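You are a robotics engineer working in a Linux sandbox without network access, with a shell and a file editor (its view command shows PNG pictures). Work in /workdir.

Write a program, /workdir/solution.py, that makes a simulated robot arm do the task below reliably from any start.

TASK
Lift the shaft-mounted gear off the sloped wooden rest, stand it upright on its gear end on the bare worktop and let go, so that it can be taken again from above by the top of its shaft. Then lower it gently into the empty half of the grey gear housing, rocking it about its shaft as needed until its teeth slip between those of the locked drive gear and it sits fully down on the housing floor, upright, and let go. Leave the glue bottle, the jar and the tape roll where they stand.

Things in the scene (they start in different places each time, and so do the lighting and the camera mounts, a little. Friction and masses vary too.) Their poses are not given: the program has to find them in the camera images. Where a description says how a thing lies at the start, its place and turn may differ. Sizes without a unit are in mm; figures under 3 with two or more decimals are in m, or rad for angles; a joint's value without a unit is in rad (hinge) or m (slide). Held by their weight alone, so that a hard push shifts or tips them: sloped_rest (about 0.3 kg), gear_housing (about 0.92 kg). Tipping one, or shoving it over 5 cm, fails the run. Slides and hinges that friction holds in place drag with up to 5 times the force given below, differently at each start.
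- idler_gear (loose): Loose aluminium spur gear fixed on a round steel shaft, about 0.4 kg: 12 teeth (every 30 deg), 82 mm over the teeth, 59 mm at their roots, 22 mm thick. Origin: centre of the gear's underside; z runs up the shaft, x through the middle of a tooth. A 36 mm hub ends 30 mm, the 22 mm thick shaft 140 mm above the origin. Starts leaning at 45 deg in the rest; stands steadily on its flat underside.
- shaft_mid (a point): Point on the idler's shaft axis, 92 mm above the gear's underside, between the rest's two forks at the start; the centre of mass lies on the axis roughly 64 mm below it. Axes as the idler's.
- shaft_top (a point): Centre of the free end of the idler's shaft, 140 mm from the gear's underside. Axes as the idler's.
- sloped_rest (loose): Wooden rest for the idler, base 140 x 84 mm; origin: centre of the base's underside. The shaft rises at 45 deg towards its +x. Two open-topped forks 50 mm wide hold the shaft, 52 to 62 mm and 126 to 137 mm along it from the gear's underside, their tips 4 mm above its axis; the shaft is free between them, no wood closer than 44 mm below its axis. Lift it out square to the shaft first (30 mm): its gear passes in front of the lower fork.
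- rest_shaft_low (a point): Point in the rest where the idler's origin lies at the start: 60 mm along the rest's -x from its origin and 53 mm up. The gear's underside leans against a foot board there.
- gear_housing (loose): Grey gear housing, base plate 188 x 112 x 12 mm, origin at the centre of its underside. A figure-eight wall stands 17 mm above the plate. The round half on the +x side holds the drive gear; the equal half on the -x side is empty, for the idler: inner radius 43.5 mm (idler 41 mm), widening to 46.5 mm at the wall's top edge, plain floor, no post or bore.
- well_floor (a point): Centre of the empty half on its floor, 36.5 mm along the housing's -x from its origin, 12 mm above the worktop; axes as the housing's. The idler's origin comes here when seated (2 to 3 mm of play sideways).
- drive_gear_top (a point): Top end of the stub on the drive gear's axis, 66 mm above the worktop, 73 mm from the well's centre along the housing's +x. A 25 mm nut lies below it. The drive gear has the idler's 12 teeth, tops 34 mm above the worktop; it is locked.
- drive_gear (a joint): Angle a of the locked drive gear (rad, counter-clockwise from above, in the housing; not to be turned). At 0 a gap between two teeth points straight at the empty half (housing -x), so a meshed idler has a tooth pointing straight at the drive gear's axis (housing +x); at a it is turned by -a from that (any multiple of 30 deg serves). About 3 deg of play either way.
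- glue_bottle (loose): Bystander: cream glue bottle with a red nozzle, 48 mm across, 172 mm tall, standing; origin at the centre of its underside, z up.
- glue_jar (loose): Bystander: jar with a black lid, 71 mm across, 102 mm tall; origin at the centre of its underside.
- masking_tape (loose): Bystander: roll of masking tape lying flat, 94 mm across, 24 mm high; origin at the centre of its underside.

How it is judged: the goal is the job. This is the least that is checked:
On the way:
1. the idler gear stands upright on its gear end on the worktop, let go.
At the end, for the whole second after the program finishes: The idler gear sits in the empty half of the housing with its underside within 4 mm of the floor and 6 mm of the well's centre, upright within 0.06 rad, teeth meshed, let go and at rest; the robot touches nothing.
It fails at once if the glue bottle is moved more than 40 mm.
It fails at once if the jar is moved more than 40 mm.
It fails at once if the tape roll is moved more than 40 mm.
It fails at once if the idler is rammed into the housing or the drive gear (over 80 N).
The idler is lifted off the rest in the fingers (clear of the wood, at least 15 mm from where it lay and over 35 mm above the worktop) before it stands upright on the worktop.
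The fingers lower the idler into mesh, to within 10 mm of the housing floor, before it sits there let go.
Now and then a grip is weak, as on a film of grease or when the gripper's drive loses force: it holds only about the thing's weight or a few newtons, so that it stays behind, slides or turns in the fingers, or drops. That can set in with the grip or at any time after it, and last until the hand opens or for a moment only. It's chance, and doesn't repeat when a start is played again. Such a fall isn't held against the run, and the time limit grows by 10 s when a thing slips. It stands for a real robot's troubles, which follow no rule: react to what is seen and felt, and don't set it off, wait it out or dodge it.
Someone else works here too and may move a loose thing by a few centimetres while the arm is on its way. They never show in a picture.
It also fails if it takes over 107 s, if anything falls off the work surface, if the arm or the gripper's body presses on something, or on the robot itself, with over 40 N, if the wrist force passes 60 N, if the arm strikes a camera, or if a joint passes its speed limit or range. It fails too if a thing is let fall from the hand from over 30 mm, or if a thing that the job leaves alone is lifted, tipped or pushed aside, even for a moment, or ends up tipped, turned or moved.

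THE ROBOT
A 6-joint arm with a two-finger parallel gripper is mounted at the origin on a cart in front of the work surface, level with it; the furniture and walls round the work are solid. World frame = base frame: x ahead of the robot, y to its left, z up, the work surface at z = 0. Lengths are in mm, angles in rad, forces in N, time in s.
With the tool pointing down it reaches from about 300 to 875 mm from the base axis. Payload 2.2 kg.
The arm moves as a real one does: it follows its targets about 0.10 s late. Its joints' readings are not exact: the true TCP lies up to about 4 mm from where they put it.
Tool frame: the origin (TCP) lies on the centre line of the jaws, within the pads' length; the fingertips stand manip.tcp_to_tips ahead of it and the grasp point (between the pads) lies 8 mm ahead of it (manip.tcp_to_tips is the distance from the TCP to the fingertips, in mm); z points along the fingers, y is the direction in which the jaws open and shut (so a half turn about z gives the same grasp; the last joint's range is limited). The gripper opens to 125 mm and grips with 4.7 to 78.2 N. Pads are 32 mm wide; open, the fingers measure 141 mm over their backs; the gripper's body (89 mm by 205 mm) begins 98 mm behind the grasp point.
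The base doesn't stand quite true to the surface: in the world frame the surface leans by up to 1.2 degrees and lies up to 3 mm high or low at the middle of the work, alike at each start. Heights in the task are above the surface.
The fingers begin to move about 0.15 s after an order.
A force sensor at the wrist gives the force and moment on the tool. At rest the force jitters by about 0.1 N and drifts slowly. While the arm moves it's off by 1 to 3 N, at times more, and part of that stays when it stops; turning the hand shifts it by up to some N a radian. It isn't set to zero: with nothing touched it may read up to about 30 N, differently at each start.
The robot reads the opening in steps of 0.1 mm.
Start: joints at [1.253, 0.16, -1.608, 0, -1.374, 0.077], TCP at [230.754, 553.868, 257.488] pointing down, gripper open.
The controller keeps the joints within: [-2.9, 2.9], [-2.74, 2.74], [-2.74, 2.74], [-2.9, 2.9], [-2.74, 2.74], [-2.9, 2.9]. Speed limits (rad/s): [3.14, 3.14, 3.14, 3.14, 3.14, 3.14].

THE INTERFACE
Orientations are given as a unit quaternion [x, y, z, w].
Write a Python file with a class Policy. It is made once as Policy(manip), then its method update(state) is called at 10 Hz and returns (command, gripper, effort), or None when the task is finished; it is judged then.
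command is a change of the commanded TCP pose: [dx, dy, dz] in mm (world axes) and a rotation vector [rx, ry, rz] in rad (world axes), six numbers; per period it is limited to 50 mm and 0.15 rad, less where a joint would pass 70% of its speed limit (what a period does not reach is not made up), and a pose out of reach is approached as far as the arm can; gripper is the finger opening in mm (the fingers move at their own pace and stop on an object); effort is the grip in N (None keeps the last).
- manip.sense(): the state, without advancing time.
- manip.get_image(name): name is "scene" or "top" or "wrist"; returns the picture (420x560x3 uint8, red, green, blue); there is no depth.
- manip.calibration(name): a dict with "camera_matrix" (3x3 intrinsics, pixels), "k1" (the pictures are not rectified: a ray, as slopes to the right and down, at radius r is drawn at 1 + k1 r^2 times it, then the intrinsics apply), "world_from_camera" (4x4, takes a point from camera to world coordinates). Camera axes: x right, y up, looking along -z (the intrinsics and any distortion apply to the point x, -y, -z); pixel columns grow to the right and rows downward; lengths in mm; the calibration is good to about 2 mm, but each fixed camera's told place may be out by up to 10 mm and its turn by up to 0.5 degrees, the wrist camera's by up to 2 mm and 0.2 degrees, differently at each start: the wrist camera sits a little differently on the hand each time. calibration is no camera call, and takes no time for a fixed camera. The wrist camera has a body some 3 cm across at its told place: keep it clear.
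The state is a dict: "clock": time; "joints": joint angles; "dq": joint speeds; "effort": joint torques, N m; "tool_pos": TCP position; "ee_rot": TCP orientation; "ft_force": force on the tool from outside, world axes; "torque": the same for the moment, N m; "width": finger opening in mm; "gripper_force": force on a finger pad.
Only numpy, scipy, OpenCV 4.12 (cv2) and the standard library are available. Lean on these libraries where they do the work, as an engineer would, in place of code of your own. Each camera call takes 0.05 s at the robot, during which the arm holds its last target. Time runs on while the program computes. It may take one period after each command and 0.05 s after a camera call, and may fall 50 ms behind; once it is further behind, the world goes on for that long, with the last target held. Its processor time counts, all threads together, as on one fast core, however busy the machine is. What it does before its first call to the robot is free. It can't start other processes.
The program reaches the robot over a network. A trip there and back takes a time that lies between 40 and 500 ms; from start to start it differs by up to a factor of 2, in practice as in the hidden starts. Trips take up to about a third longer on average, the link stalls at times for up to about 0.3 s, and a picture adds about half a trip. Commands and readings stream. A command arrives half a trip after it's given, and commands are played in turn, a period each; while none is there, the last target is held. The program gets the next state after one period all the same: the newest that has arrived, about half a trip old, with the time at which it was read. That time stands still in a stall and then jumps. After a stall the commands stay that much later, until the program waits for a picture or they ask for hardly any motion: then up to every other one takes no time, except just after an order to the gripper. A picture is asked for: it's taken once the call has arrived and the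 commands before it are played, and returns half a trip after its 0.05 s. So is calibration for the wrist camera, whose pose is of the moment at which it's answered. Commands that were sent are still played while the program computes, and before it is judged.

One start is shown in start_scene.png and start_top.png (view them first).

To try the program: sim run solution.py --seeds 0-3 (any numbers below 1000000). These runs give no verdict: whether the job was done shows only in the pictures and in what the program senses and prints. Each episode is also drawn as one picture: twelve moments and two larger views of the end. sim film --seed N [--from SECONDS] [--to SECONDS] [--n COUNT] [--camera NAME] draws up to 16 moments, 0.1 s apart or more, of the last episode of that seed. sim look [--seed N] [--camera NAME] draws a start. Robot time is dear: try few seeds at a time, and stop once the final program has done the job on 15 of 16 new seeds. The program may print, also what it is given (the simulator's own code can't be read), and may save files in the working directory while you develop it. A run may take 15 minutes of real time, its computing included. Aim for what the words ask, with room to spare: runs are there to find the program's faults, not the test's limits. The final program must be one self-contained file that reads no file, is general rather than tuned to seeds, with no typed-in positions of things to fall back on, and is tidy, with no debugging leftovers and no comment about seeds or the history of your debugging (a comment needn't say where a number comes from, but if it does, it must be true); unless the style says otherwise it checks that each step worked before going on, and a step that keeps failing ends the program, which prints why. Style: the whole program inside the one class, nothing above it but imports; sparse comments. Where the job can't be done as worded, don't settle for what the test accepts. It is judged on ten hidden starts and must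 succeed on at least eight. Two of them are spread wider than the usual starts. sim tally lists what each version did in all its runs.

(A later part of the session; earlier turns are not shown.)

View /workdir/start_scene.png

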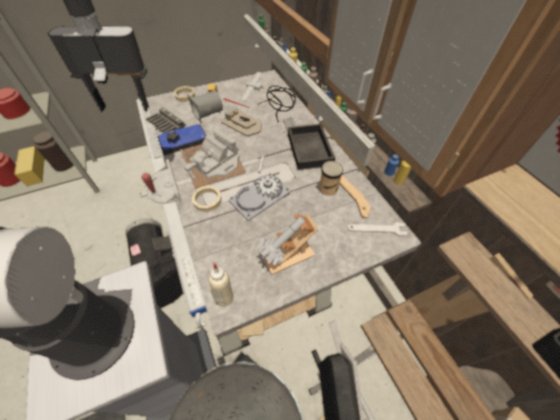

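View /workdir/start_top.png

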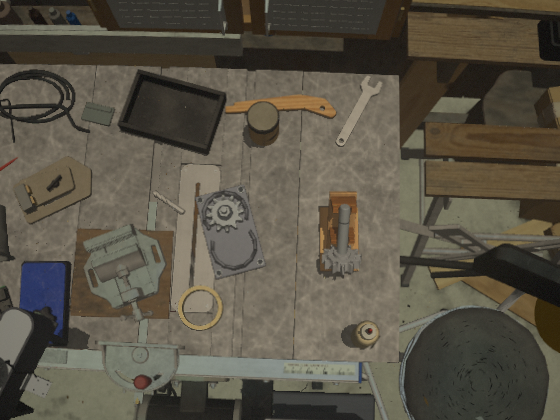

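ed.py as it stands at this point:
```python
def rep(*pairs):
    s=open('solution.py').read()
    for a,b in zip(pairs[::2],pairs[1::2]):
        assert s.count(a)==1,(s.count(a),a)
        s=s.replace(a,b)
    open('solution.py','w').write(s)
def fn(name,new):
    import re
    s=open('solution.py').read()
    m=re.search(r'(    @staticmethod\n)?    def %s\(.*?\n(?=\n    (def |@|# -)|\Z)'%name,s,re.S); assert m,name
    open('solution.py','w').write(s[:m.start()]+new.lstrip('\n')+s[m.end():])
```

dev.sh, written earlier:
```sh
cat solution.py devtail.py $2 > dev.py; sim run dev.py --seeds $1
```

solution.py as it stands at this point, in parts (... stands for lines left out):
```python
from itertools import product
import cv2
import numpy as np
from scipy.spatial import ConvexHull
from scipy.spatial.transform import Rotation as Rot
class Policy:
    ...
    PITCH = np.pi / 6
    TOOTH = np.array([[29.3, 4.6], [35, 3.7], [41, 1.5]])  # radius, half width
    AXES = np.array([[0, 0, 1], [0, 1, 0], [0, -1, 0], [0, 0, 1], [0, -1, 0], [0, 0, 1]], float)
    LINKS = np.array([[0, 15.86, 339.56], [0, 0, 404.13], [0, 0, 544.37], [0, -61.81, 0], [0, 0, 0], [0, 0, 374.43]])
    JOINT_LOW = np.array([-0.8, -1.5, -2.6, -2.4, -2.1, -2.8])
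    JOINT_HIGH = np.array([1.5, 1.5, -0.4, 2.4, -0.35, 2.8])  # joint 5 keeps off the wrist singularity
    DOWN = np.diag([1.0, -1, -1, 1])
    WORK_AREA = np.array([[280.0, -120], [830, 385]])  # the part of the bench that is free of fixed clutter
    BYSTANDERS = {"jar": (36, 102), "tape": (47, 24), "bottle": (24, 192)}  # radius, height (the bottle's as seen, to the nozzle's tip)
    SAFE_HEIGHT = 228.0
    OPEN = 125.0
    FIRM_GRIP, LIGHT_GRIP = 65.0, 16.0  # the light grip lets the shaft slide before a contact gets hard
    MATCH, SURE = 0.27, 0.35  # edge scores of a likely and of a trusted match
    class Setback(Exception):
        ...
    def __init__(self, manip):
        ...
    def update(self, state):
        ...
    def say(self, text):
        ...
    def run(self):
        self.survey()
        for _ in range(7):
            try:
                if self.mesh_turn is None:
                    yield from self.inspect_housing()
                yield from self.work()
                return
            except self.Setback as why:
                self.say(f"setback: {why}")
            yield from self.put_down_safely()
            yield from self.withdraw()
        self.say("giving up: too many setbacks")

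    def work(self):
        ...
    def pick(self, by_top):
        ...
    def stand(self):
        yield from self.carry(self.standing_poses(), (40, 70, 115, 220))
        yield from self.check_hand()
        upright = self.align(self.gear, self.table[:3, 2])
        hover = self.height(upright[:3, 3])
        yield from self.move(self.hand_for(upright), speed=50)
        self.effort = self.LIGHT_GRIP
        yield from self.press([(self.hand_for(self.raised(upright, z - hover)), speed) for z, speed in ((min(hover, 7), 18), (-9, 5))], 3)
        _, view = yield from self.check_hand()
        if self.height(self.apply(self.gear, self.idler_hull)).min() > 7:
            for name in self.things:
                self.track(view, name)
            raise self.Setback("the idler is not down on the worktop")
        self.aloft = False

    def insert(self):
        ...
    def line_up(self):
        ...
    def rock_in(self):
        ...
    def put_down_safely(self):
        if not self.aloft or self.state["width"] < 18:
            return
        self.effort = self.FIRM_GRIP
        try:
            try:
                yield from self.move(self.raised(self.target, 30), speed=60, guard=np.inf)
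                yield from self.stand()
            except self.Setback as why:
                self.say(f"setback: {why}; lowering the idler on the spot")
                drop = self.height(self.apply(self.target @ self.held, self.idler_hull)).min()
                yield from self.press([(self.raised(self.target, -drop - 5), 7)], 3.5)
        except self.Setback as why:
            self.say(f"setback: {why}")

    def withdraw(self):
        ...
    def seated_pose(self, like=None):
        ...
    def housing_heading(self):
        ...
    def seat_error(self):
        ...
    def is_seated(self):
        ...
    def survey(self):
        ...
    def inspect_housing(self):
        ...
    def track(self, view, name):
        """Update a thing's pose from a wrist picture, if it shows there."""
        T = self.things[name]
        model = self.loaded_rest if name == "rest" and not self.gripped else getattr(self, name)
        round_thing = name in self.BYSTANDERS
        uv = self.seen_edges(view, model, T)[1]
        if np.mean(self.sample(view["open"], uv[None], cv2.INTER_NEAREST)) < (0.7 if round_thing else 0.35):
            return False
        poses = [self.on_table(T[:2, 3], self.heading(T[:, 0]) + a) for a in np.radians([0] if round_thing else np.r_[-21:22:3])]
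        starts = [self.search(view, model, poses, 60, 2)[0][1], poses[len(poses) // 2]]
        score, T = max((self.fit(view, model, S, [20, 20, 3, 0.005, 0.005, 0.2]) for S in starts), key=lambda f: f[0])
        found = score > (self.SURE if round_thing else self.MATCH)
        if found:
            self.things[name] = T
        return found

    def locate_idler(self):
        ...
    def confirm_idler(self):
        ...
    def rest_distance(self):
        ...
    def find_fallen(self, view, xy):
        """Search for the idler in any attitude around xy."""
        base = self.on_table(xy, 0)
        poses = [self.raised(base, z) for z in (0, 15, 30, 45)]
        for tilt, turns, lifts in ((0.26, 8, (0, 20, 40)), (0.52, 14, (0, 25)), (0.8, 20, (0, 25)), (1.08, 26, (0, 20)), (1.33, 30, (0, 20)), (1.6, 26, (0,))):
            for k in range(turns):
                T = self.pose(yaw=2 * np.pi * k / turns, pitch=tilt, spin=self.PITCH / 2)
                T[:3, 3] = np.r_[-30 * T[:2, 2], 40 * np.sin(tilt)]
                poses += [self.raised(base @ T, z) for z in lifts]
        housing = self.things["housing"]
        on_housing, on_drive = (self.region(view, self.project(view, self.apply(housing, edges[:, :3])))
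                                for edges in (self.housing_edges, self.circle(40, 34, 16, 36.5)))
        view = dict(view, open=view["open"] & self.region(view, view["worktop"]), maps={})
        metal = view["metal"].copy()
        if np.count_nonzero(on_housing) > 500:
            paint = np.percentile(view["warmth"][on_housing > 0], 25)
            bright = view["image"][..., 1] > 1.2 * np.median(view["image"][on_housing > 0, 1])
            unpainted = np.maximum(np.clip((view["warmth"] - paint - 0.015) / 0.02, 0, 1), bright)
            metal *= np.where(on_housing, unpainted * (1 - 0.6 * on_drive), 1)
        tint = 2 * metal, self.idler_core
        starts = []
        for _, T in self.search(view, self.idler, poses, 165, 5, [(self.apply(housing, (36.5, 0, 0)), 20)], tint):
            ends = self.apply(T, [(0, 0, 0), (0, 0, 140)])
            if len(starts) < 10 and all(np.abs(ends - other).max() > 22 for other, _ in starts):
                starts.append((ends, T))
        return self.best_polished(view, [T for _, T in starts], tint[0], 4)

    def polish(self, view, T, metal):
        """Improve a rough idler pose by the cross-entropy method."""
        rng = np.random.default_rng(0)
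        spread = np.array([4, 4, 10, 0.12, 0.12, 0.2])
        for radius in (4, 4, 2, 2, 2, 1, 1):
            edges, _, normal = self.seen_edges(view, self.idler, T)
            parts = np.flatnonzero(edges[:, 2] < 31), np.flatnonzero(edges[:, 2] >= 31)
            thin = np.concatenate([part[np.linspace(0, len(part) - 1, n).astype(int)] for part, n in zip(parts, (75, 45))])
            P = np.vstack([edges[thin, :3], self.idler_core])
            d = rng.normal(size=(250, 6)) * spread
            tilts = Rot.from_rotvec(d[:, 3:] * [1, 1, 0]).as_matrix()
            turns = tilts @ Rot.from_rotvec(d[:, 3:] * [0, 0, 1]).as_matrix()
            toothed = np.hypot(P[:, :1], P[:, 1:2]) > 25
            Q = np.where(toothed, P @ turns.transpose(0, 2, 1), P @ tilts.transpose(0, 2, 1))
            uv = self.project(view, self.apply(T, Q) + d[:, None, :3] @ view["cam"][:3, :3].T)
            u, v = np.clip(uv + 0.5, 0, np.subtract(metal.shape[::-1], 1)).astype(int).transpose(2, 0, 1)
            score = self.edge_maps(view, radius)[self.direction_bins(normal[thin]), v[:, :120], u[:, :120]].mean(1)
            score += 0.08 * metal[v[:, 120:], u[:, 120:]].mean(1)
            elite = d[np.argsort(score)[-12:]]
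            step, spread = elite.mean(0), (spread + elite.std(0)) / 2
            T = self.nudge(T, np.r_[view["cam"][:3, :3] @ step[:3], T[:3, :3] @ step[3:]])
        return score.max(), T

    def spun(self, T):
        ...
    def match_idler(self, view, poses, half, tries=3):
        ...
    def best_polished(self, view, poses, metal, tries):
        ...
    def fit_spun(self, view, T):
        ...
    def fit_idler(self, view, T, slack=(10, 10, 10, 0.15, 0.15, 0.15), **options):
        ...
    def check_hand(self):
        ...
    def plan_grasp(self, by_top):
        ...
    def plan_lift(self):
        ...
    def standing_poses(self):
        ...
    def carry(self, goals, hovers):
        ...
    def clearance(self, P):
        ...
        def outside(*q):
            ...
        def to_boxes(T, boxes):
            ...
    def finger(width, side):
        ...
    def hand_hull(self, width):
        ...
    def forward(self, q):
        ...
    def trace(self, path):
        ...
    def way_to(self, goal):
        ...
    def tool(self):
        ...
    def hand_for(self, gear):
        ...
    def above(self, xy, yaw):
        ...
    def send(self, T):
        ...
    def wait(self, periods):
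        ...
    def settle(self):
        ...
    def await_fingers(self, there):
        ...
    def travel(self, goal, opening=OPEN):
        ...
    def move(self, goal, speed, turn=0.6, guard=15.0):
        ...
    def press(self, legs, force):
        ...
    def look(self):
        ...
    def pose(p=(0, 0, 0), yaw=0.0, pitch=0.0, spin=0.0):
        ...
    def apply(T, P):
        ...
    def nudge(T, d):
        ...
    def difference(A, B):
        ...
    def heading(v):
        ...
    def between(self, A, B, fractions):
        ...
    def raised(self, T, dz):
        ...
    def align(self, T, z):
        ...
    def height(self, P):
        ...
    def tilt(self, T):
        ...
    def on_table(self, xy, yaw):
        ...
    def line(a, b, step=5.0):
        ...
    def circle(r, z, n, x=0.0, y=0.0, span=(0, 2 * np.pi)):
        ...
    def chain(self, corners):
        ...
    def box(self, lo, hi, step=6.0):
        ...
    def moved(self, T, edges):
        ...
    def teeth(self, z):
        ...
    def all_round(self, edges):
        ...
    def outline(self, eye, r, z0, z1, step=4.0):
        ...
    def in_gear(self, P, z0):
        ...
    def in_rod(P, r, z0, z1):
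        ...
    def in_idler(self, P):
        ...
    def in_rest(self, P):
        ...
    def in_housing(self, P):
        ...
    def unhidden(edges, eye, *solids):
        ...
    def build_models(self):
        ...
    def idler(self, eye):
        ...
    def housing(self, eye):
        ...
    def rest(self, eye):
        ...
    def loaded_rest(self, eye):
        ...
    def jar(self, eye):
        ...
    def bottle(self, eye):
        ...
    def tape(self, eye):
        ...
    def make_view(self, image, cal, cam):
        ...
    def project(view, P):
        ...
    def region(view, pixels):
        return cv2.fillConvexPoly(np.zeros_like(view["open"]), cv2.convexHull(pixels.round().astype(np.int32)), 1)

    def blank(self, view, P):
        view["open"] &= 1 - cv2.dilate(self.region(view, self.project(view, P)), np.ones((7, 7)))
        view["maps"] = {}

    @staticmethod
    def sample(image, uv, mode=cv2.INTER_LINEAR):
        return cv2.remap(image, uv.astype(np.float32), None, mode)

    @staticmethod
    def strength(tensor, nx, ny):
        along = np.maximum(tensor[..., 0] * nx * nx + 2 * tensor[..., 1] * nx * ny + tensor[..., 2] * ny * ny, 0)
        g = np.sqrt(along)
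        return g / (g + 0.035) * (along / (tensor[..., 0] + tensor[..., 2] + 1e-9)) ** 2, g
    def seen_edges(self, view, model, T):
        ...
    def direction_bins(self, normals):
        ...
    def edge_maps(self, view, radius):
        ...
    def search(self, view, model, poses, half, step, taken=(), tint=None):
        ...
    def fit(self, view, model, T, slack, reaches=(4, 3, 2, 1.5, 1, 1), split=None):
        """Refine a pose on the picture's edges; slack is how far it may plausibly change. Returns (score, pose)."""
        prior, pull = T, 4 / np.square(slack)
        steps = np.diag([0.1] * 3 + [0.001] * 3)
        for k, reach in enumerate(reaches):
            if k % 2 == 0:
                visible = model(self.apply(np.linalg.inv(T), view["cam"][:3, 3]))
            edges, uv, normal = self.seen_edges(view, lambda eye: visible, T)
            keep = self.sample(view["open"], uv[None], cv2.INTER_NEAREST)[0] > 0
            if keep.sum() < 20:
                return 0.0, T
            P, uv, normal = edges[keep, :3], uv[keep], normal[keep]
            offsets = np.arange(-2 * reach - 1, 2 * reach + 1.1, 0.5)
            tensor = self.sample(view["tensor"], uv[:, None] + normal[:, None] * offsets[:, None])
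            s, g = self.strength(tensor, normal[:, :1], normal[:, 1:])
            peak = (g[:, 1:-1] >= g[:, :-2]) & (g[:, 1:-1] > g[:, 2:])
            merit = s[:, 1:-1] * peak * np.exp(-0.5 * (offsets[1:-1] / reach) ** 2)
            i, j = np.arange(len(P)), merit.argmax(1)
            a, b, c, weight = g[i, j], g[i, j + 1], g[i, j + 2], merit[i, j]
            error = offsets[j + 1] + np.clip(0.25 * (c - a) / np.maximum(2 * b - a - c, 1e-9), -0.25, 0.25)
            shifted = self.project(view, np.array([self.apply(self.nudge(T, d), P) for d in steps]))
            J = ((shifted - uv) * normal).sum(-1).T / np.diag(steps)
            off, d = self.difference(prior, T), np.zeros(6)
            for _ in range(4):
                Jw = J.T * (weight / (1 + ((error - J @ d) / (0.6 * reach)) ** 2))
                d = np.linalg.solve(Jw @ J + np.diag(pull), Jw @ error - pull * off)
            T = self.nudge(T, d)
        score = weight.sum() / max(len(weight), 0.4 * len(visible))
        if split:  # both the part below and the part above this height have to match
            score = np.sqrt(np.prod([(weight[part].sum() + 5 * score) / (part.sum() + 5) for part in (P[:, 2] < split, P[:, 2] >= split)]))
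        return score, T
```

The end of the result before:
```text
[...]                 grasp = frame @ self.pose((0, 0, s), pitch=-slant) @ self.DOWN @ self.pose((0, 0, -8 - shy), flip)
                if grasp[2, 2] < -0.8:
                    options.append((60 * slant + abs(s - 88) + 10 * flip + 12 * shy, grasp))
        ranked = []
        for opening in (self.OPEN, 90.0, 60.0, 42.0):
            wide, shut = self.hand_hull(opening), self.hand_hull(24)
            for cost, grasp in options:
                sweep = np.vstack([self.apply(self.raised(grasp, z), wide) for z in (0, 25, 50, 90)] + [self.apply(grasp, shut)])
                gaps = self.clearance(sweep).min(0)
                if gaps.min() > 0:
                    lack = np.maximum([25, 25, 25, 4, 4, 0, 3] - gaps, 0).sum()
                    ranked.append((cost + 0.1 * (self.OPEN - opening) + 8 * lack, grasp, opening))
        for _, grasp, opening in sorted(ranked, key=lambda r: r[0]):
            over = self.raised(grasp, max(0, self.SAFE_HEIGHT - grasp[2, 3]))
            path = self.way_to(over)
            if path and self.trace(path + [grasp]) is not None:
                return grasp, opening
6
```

```bash
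cd /workdir; python3 - <<'E'
from ed import *
rep('''        if np.mean(self.sample(view["open"], uv[None], cv2.INTER_NEAREST)) < (0.7 if round_thing else 0.35):''',
'''        if self.is_open(view, uv).sum() <= max(20, len(uv) * (0.7 if round_thing else 0.35)):''',
'self.sample(view["open"], uv[None], cv2.INTER_NEAREST)[0] > 0','self.is_open(view, uv)',
'''    def sample(image, uv, mode=cv2.INTER_LINEAR):
        return cv2.remap(image, uv.astype(np.float32), None, mode)
''','''    def sample(image, uv):
        return cv2.remap(image, uv.astype(np.float32), None, cv2.INTER_LINEAR)

    @staticmethod
    def pixels(view, uv):
        u, v = np.moveaxis(np.clip(uv + 0.5, 0, np.subtract(view["open"].shape[::-1], 1)).astype(int), -1, 0)
        return v, u

    def is_open(self, view, uv):
        return view["open"][self.pixels(view, uv)] > 0
''',
'            u, v = np.clip(uv + 0.5, 0, np.subtract(metal.shape[::-1], 1)).astype(int).transpose(2, 0, 1)\n','            v, u = self.pixels(view, uv)\n',
'''            thin = np.concatenate([part''','''            if min(map(len, parts)) == 0:
                return -1.0, T
            thin = np.concatenate([part''',
'''                self.say(f"setback: {why}")
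            yield from self.put_down_safely()''','''                reason = str(why)
            self.say(f"setback: {reason}")
            yield from self.put_down_safely()''',
'self.say("giving up: too many setbacks")','self.say(f"giving up after repeated setbacks; the last: {reason}")',
'''(0.8, 20, (0, 25)), (1.08''','''(0.8, 20, (0, 25)),
                                   (1.08''',
'''        yield from self.press([(self.hand_for(self.raised(upright, z - hover)), speed) for z, speed in ((min(hover, 7), 18), (-9, 5))], 3)
''','''        legs = [(self.hand_for(self.raised(upright, z - hover)), speed) for z, speed in ((min(hover, 7), 18), (-9, 5))]
        yield from self.press(legs, 3)
''')
E
awk 'length>138{print NR": "$0}' solution.py; sim run solution.py --seeds 100-103
```

```text
246:         fits = [self.fit(view, self.housing, T, [20, 20, 15, 0.02, 0.02, 0.2]) for _, T in self.search(view, self.housing, poses, 80, 2)[:2]]
251:         _, drive = max((self.fit(view, lambda eye: self.drive_edges, T, [1, 1, 1, 0.002, 0.002, 0.5]) for T in drives), key=lambda f: f[0])
500:             options += [(cost + 0.7 * (rise + hover), rise, hover, hand, points, wanted) for rise in (0, 25, 60, 110, 175) for hover in hovers]
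828:         self.idler_hull = np.vstack([self.circle(42, z, 12) for z in (0, 22)] + [self.circle(12, z, 6) for z in range(40, 141, 20)])[:, :3]
845:         edges = [self.circle(35.5, 100, 40), self.circle(32, 102, 40), self.circle(35.5, 88, 40), self.circle(34, 0, 30), self.outline(eye, 34, 0, 88, 6)]
849:         edges = [self.circle(24, 0, 30), self.circle(24, 115, 24), self.circle(14, 141, 16), self.circle(14, 153, 20), self.circle(5, 172, 8),
934:             maps = [cv2.dilate(self.strength(view["tensor"], float(np.cos(a)), float(np.sin(a)))[0], disc) for a in np.arange(8) * np.pi / 8]
1002:             score = np.sqrt(np.prod([(weight[part].sum() + 5 * score) / (part.sum() + 5) for part in (P[:, 2] < split, P[:, 2] >= split)]))
seed 100: ran (49.39 s, 2.95 s of it while the program computed)
  peaks (forces smoothed over 0.04 s; joint_speed as a share of its limit): {'wrist_N': 11.14, 'joint_speed': 0.52}
  printed:
     13.2 s  holding the idler by the middle of its shaft
     27.6 s  the idler stands on the worktop
     33.6 s  holding the idler by the top of its shaft
     44.8 s  idler to seat: 0.8 mm aside, -0.7 mm up, tilt 0.004, twist 0.000
     44.8 s  the idler is down in mesh
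     47.7 s  idler to seat: 1.0 mm aside, -2.2 mm up, tilt 0.011, twist 0.001
     47.7 s  done: the idler is seated, meshed and let go
seed 101: ran (46.45 s, 2.77 s of it while the program computed)
  peaks (forces smoothed over 0.04 s; joint_speed as a share of its limit): {'wrist_N': 10.38, 'joint_speed': 0.51}
  printed:
     12.3 s  holding the idler by the middle of its shaft
     26.4 s  the idler stands on the worktop
     32.1 s  holding the idler by the top of its shaft
     42.1 s  idler to seat: 1.2 mm aside, 0.5 mm up, tilt 0.010, twist -0.005
     42.1 s  the idler is down in mesh
     44.9 s  idler to seat: 1.3 mm aside, 0.9 mm up, tilt 0.012, twist -0.003
     44.9 s  done: the idler is seated, meshed and let go
seed 102: ran (45.82 s, 2.81 s of it while the program computed)
  peaks (forces smoothed over 0.04 s; joint_speed as a share of its limit): {'wrist_N': 10.8, 'joint_speed': 0.5}; upsets: ['gear_housing was moved 26 mm at 3.6 s']
  printed:
     12.8 s  holding the idler by the middle of its shaft
     25.6 s  the idler stands on the worktop
     31.2 s  holding the idler by the top of its shaft
     41.5 s  idler to seat: 1.0 mm aside, 1.2 mm up, tilt 0.008, twist -0.001
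     41.5 s  the idler is down in mesh
     44.2 s  idler to seat: 0.9 mm aside, 1.2 mm up, tilt 0.001, twist -0.001
     44.2 s  done: the idler is seated, meshed and let go
seed 103: ran (47.56 s, 2.78 s of it while the program computed)
  peaks (forces smoothed over 0.04 s; joint_speed as a share of its limit): {'wrist_N': 12.62, 'joint_speed': 0.53}; upsets: ['gear_housing was moved 18 mm at 3.2 s']
  printed:
     12.6 s  holding the idler by the middle of its shaft
     26.3 s  the idler stands on the worktop
     32.3 s  holding the idler by the top of its shaft
     42.8 s  idler to seat: 0.8 mm aside, 0.3 mm up, tilt 0.007, twist -0.000
     42.8 s  the idler is down in mesh
     46.0 s  idler to seat: 1.4 mm aside, 0.4 mm up, tilt 0.026, twist 0.002
     46.0 s  done: the idler is seated, meshed and let go
seed 100 drawn, picture: /workdir/pics/film_18_100.png
seed 101 drawn, picture: /workdir/pics/film_18_101.png
seed 102 drawn, picture: /workdir/pics/film_18_102.png
seed 103 drawn, picture: /workdir/pics/film_18_103.png
4 run
```

```bash
cd /workdir; sim run solution.py --seeds 104-107 | grep -v -e holding -e "down in mesh"; sim run solution.py --seeds 108-111 | grep -v -e holding -e "down in mesh"
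```

View /workdir/pics/film_18_103.png

```text
seed 104: ran (49.84 s, 3.4 s of it while the program computed)
  peaks (forces smoothed over 0.04 s; joint_speed as a share of its limit): {'wrist_N': 10.53, 'joint_speed': 0.54}
  printed:
     29.0 s  the idler stands on the worktop
     45.0 s  idler to seat: 1.4 mm aside, 0.3 mm up, tilt 0.010, twist 0.002
     47.9 s  idler to seat: 1.4 mm aside, -0.1 mm up, tilt 0.007, twist 0.003
     47.9 s  done: the idler is seated, meshed and let go
seed 105: ran (46.29 s, 3.03 s of it while the program computed)
  peaks (forces smoothed over 0.04 s; joint_speed as a share of its limit): {'wrist_N': 10.37, 'joint_speed': 0.51}; upsets: ['gear_housing was moved 29 mm at 8.5 s']
  printed:
     25.6 s  the idler stands on the worktop
     41.8 s  idler to seat: 0.6 mm aside, 0.9 mm up, tilt 0.005, twist -0.003
     44.6 s  idler to seat: 0.5 mm aside, -0.4 mm up, tilt 0.003, twist -0.004
     44.6 s  done: the idler is seated, meshed and let go
seed 106: ran (47.0 s, 3.2 s of it while the program computed)
  peaks (forces smoothed over 0.04 s; joint_speed as a share of its limit): {'wrist_N': 11.07, 'joint_speed': 0.51}
  printed:
     25.9 s  the idler stands on the worktop
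     42.6 s  idler to seat: 0.6 mm aside, -0.4 mm up, tilt 0.006, twist -0.000
     45.4 s  idler to seat: 0.7 mm aside, 0.1 mm up, tilt 0.001, twist -0.000
     45.4 s  done: the idler is seated, meshed and let go
seed 107: ran (50.31 s, 3.27 s of it while the program computed)
  peaks (forces smoothed over 0.04 s; joint_speed as a share of its limit): {'wrist_N': 11.51, 'joint_speed': 0.51}
  printed:
     28.4 s  the idler stands on the worktop
     45.8 s  idler to seat: 0.1 mm aside, -1.5 mm up, tilt 0.002, twist 0.000
     48.8 s  idler to seat: 0.3 mm aside, -2.3 mm up, tilt 0.013, twist 0.001
     48.8 s  done: the idler is seated, meshed and let go
seed 104 drawn, picture: /workdir/pics/film_22_104.png
seed 105 drawn, picture: /workdir/pics/film_22_105.png
seed 106 drawn, picture: /workdir/pics/film_22_106.png
seed 107 drawn, picture: /workdir/pics/film_22_107.png
4 run
seed 108: ran (51.21 s, 2.96 s of it while the program computed)
  peaks (forces smoothed over 0.04 s; joint_speed as a share of its limit): {'wrist_N': 12.94, 'joint_speed': 0.54}; upsets: ['gear_housing was moved 27 mm at 4.0 s']
  printed:
     29.0 s  the idler stands on the worktop
     46.5 s  idler to seat: 0.5 mm aside, -0.4 mm up, tilt 0.003, twist -0.003
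     49.6 s  idler to seat: 0.7 mm aside, 1.8 mm up, tilt 0.009, twist -0.004
     49.6 s  done: the idler is seated, meshed and let go
seed 109: ran (48.73 s, 3.21 s of it while the program computed)
  peaks (forces smoothed over 0.04 s; joint_speed as a share of its limit): {'wrist_N': 11.81, 'joint_speed': 0.5}
  printed:
     27.0 s  the idler stands on the worktop
     44.1 s  idler to seat: 1.0 mm aside, -0.8 mm up, tilt 0.006, twist 0.003
     47.2 s  idler to seat: 0.9 mm aside, -0.5 mm up, tilt 0.007, twist 0.000
     47.2 s  done: the idler is seated, meshed and let go
seed 110: ran (48.44 s, 2.85 s of it while the program computed)
  peaks (forces smoothed over 0.04 s; joint_speed as a share of its limit): {'wrist_N': 12.05, 'joint_speed': 0.52}
  printed:
     26.9 s  the idler stands on the worktop
     43.9 s  idler to seat: 1.0 mm aside, 0.5 mm up, tilt 0.009, twist 0.001
     46.9 s  idler to seat: 0.9 mm aside, 1.4 mm up, tilt 0.003, twist 0.001
     46.9 s  done: the idler is seated, meshed and let go
seed 111: ran (47.82 s, 3.12 s of it while the program computed)
  peaks (forces smoothed over 0.04 s; joint_speed as a share of its limit): {'wrist_N': 9.13, 'joint_speed': 0.49}
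  printed:
     26.9 s  the idler stands on the worktop
     43.5 s  idler to seat: 0.9 mm aside, 1.6 mm up, tilt 0.005, twist 0.001
     46.2 s  idler to seat: 1.0 mm aside, -0.1 mm up, tilt 0.025, twist 0.003
     46.2 s  done: the idler is seated, meshed and let go
seed 108 drawn, picture: /workdir/pics/film_26_108.png
seed 109 drawn, picture: /workdir/pics/film_26_109.png
seed 110 drawn, picture: /workdir/pics/film_26_110.png
seed 111 drawn, picture: /workdir/pics/film_26_111.png
4 run
```

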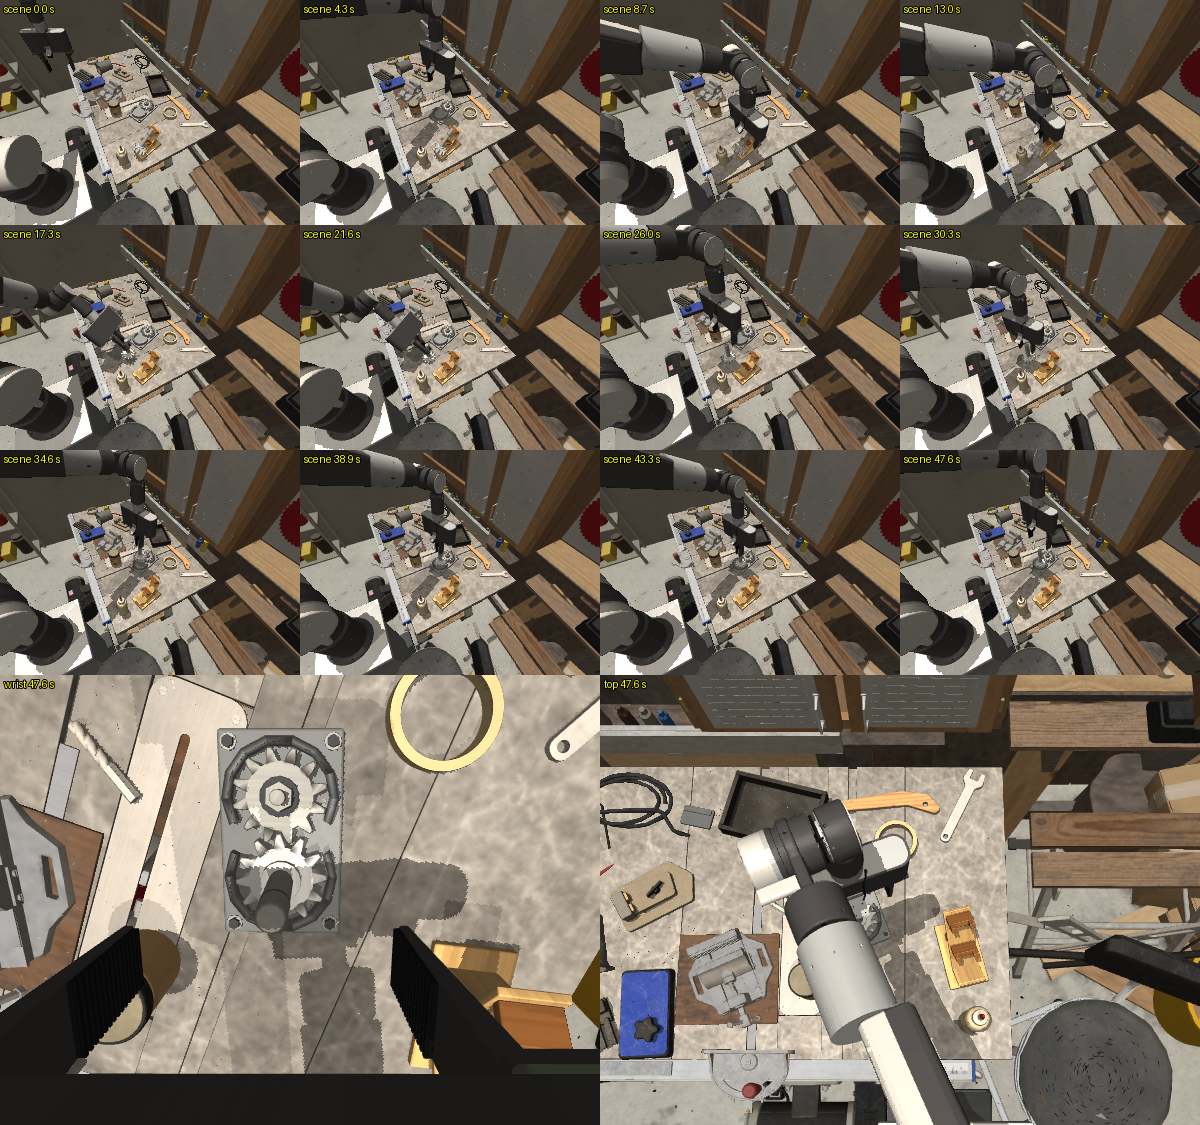

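```bash
cd /workdir; sim run solution.py --seeds 112-115 | grep -v -e holding -e "down in mesh"; sim tally; python3 - <<'E'
import cv2,glob,numpy as np
F=sorted((f for f in glob.glob('pics/film_*_1??.png')),key=lambda f:f[-7:])
L=[cv2.imread(f)[675:1000,110:470] for f in F];print(len(L))
T=[cv2.resize(cv2.imread(f)[740:1080,700:1060],(360,325)) for f in F]
cv2.imwrite('m.png',np.vstack([np.hstack(L[i:i+4]) for i in range(0,16,4)]))
E
```

View /workdir/m.png

```text
seed 112: ran (50.25 s, 3.27 s of it while the program computed)
  peaks (forces smoothed over 0.04 s; joint_speed as a share of its limit): {'wrist_N': 13.9, 'joint_speed': 0.49}
  printed:
     27.1 s  the idler stands on the worktop
     45.4 s  idler to seat: 0.7 mm aside, -0.1 mm up, tilt 0.007, twist -0.003
     48.5 s  idler to seat: 0.5 mm aside, 0.7 mm up, tilt 0.001, twist -0.007
     48.5 s  done: the idler is seated, meshed and let go
seed 113: ran (46.53 s, 3.18 s of it while the program computed)
  peaks (forces smoothed over 0.04 s; joint_speed as a share of its limit): {'wrist_N': 10.54, 'joint_speed': 0.53}
  printed:
     25.5 s  the idler stands on the worktop
     42.1 s  idler to seat: 1.2 mm aside, -0.5 mm up, tilt 0.007, twist 0.001
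     44.9 s  idler to seat: 1.1 mm aside, -1.4 mm up, tilt 0.001, twist 0.000
     44.9 s  done: the idler is seated, meshed and let go
seed 114: ran (50.06 s, 3.32 s of it while the program computed)
  peaks (forces smoothed over 0.04 s; joint_speed as a share of its limit): {'wrist_N': 11.58, 'joint_speed': 0.54}
  printed:
     27.5 s  the idler stands on the worktop
     45.1 s  idler to seat: 1.1 mm aside, -0.8 mm up, tilt 0.007, twist -0.000
     48.3 s  idler to seat: 1.3 mm aside, -2.0 mm up, tilt 0.017, twist -0.001
     48.3 s  done: the idler is seated, meshed and let go
seed 115: ran (46.92 s, 3.12 s of it while the program computed)
  peaks (forces smoothed over 0.04 s; joint_speed as a share of its limit): {'wrist_N': 12.73, 'joint_speed': 0.49}
  printed:
     26.3 s  the idler stands on the worktop
     42.5 s  idler to seat: 0.5 mm aside, -0.2 mm up, tilt 0.005, twist 0.003
     45.3 s  idler to seat: 0.5 mm aside, -0.6 mm up, tilt 0.002, twist 0.002
     45.3 s  done: the idler is seated, meshed and let go
seed 112 drawn, picture: /workdir/pics/film_30_112.png
seed 113 drawn, picture: /workdir/pics/film_30_113.png
seed 114 drawn, picture: /workdir/pics/film_30_114.png
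seed 115 drawn, picture: /workdir/pics/film_30_115.png
4 run
version 1, survey.py: 1 runs, on seeds 0; peak wrist force 4 N, highest fall 0 mm, largest shift of a thing to be left alone 1 mm
version 2, survey.py: 1 runs, on seeds 0; peak wrist force 5 N, highest fall 0 mm, largest shift of a thing to be left alone 1 mm
version 3, dev.py: 1 runs, on seeds 0; peak wrist force 5 N, highest fall 0 mm, largest shift of a thing to be left alone 1 mm
version 4, dev.py: 1 runs, on seeds 0; peak wrist force 18 N, highest fall 0 mm, largest shift of a thing to be left alone 3 mm
version 5, dev.py: 4 runs, on seeds 1-4; peak wrist force 11 N, highest fall 0 mm, largest shift of a thing to be left alone 1 mm
version 6, dev.py: 1 runs, on seeds 5; peak wrist force 6 N, highest fall 3 mm, largest shift of a thing to be left alone 1 mm
version 7, dev.py: 1 runs, on seeds 6; peak wrist force 12 N, highest fall 4 mm, largest shift of a thing to be left alone 1 mm
version 8, dev.py: 1 runs, on seeds 7; peak wrist force 10 N, highest fall 0 mm, largest shift of a thing to be left alone 5 mm
version 9, dev.py: 1 runs, on seeds 8; peak wrist force 10 N, highest fall 1 mm, largest shift of a thing to be left alone 1 mm
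version 10, dev.py: 1 runs, on seeds 9; peak wrist force 10 N, highest fall 5 mm, largest shift of a thing to be left alone 1 mm
version 11, dev.py: 1 runs, on seeds 10; peak wrist force 12 N, highest fall 4 mm, largest shift of a thing to be left alone 1 mm
version 12, solution.py as it stands: 16 runs, on seeds 100-115; peak wrist force 14 N, highest fall 0 mm, largest shift of a thing to be left alone 1 mm
16
```

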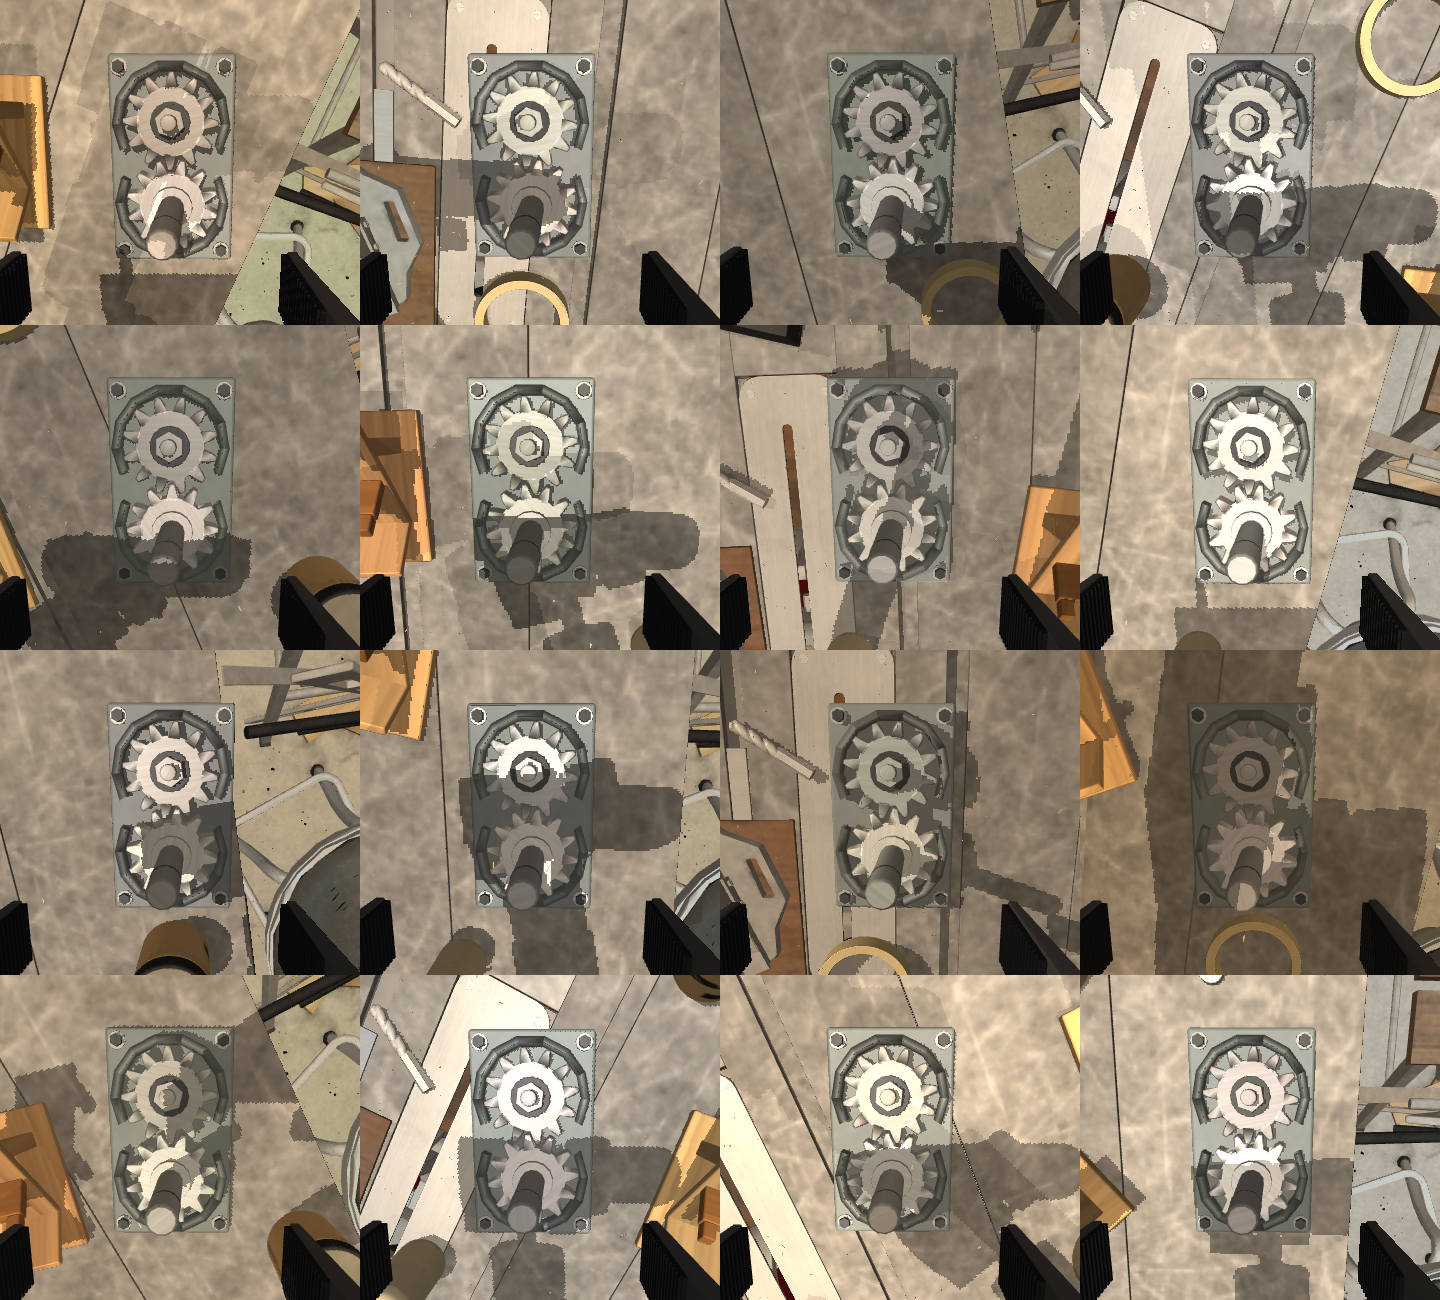

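```bash
cd /workdir; rm -rf d tops __pycache__ t[0-9]*.py tl.py tri.py kin.py vis.py dbg.py show.py ed.py dev.py dev.sh devtail.py f[ABC].py survey.py m.png m1.png m2.png; ls; grep -n -i -e seed -e "open(" -e pickle solution.py | grep -v is_open; wc -l solution.py
```

```text
pics
solution.py
start_scene.png
start_top.png
1003 solution.py
```

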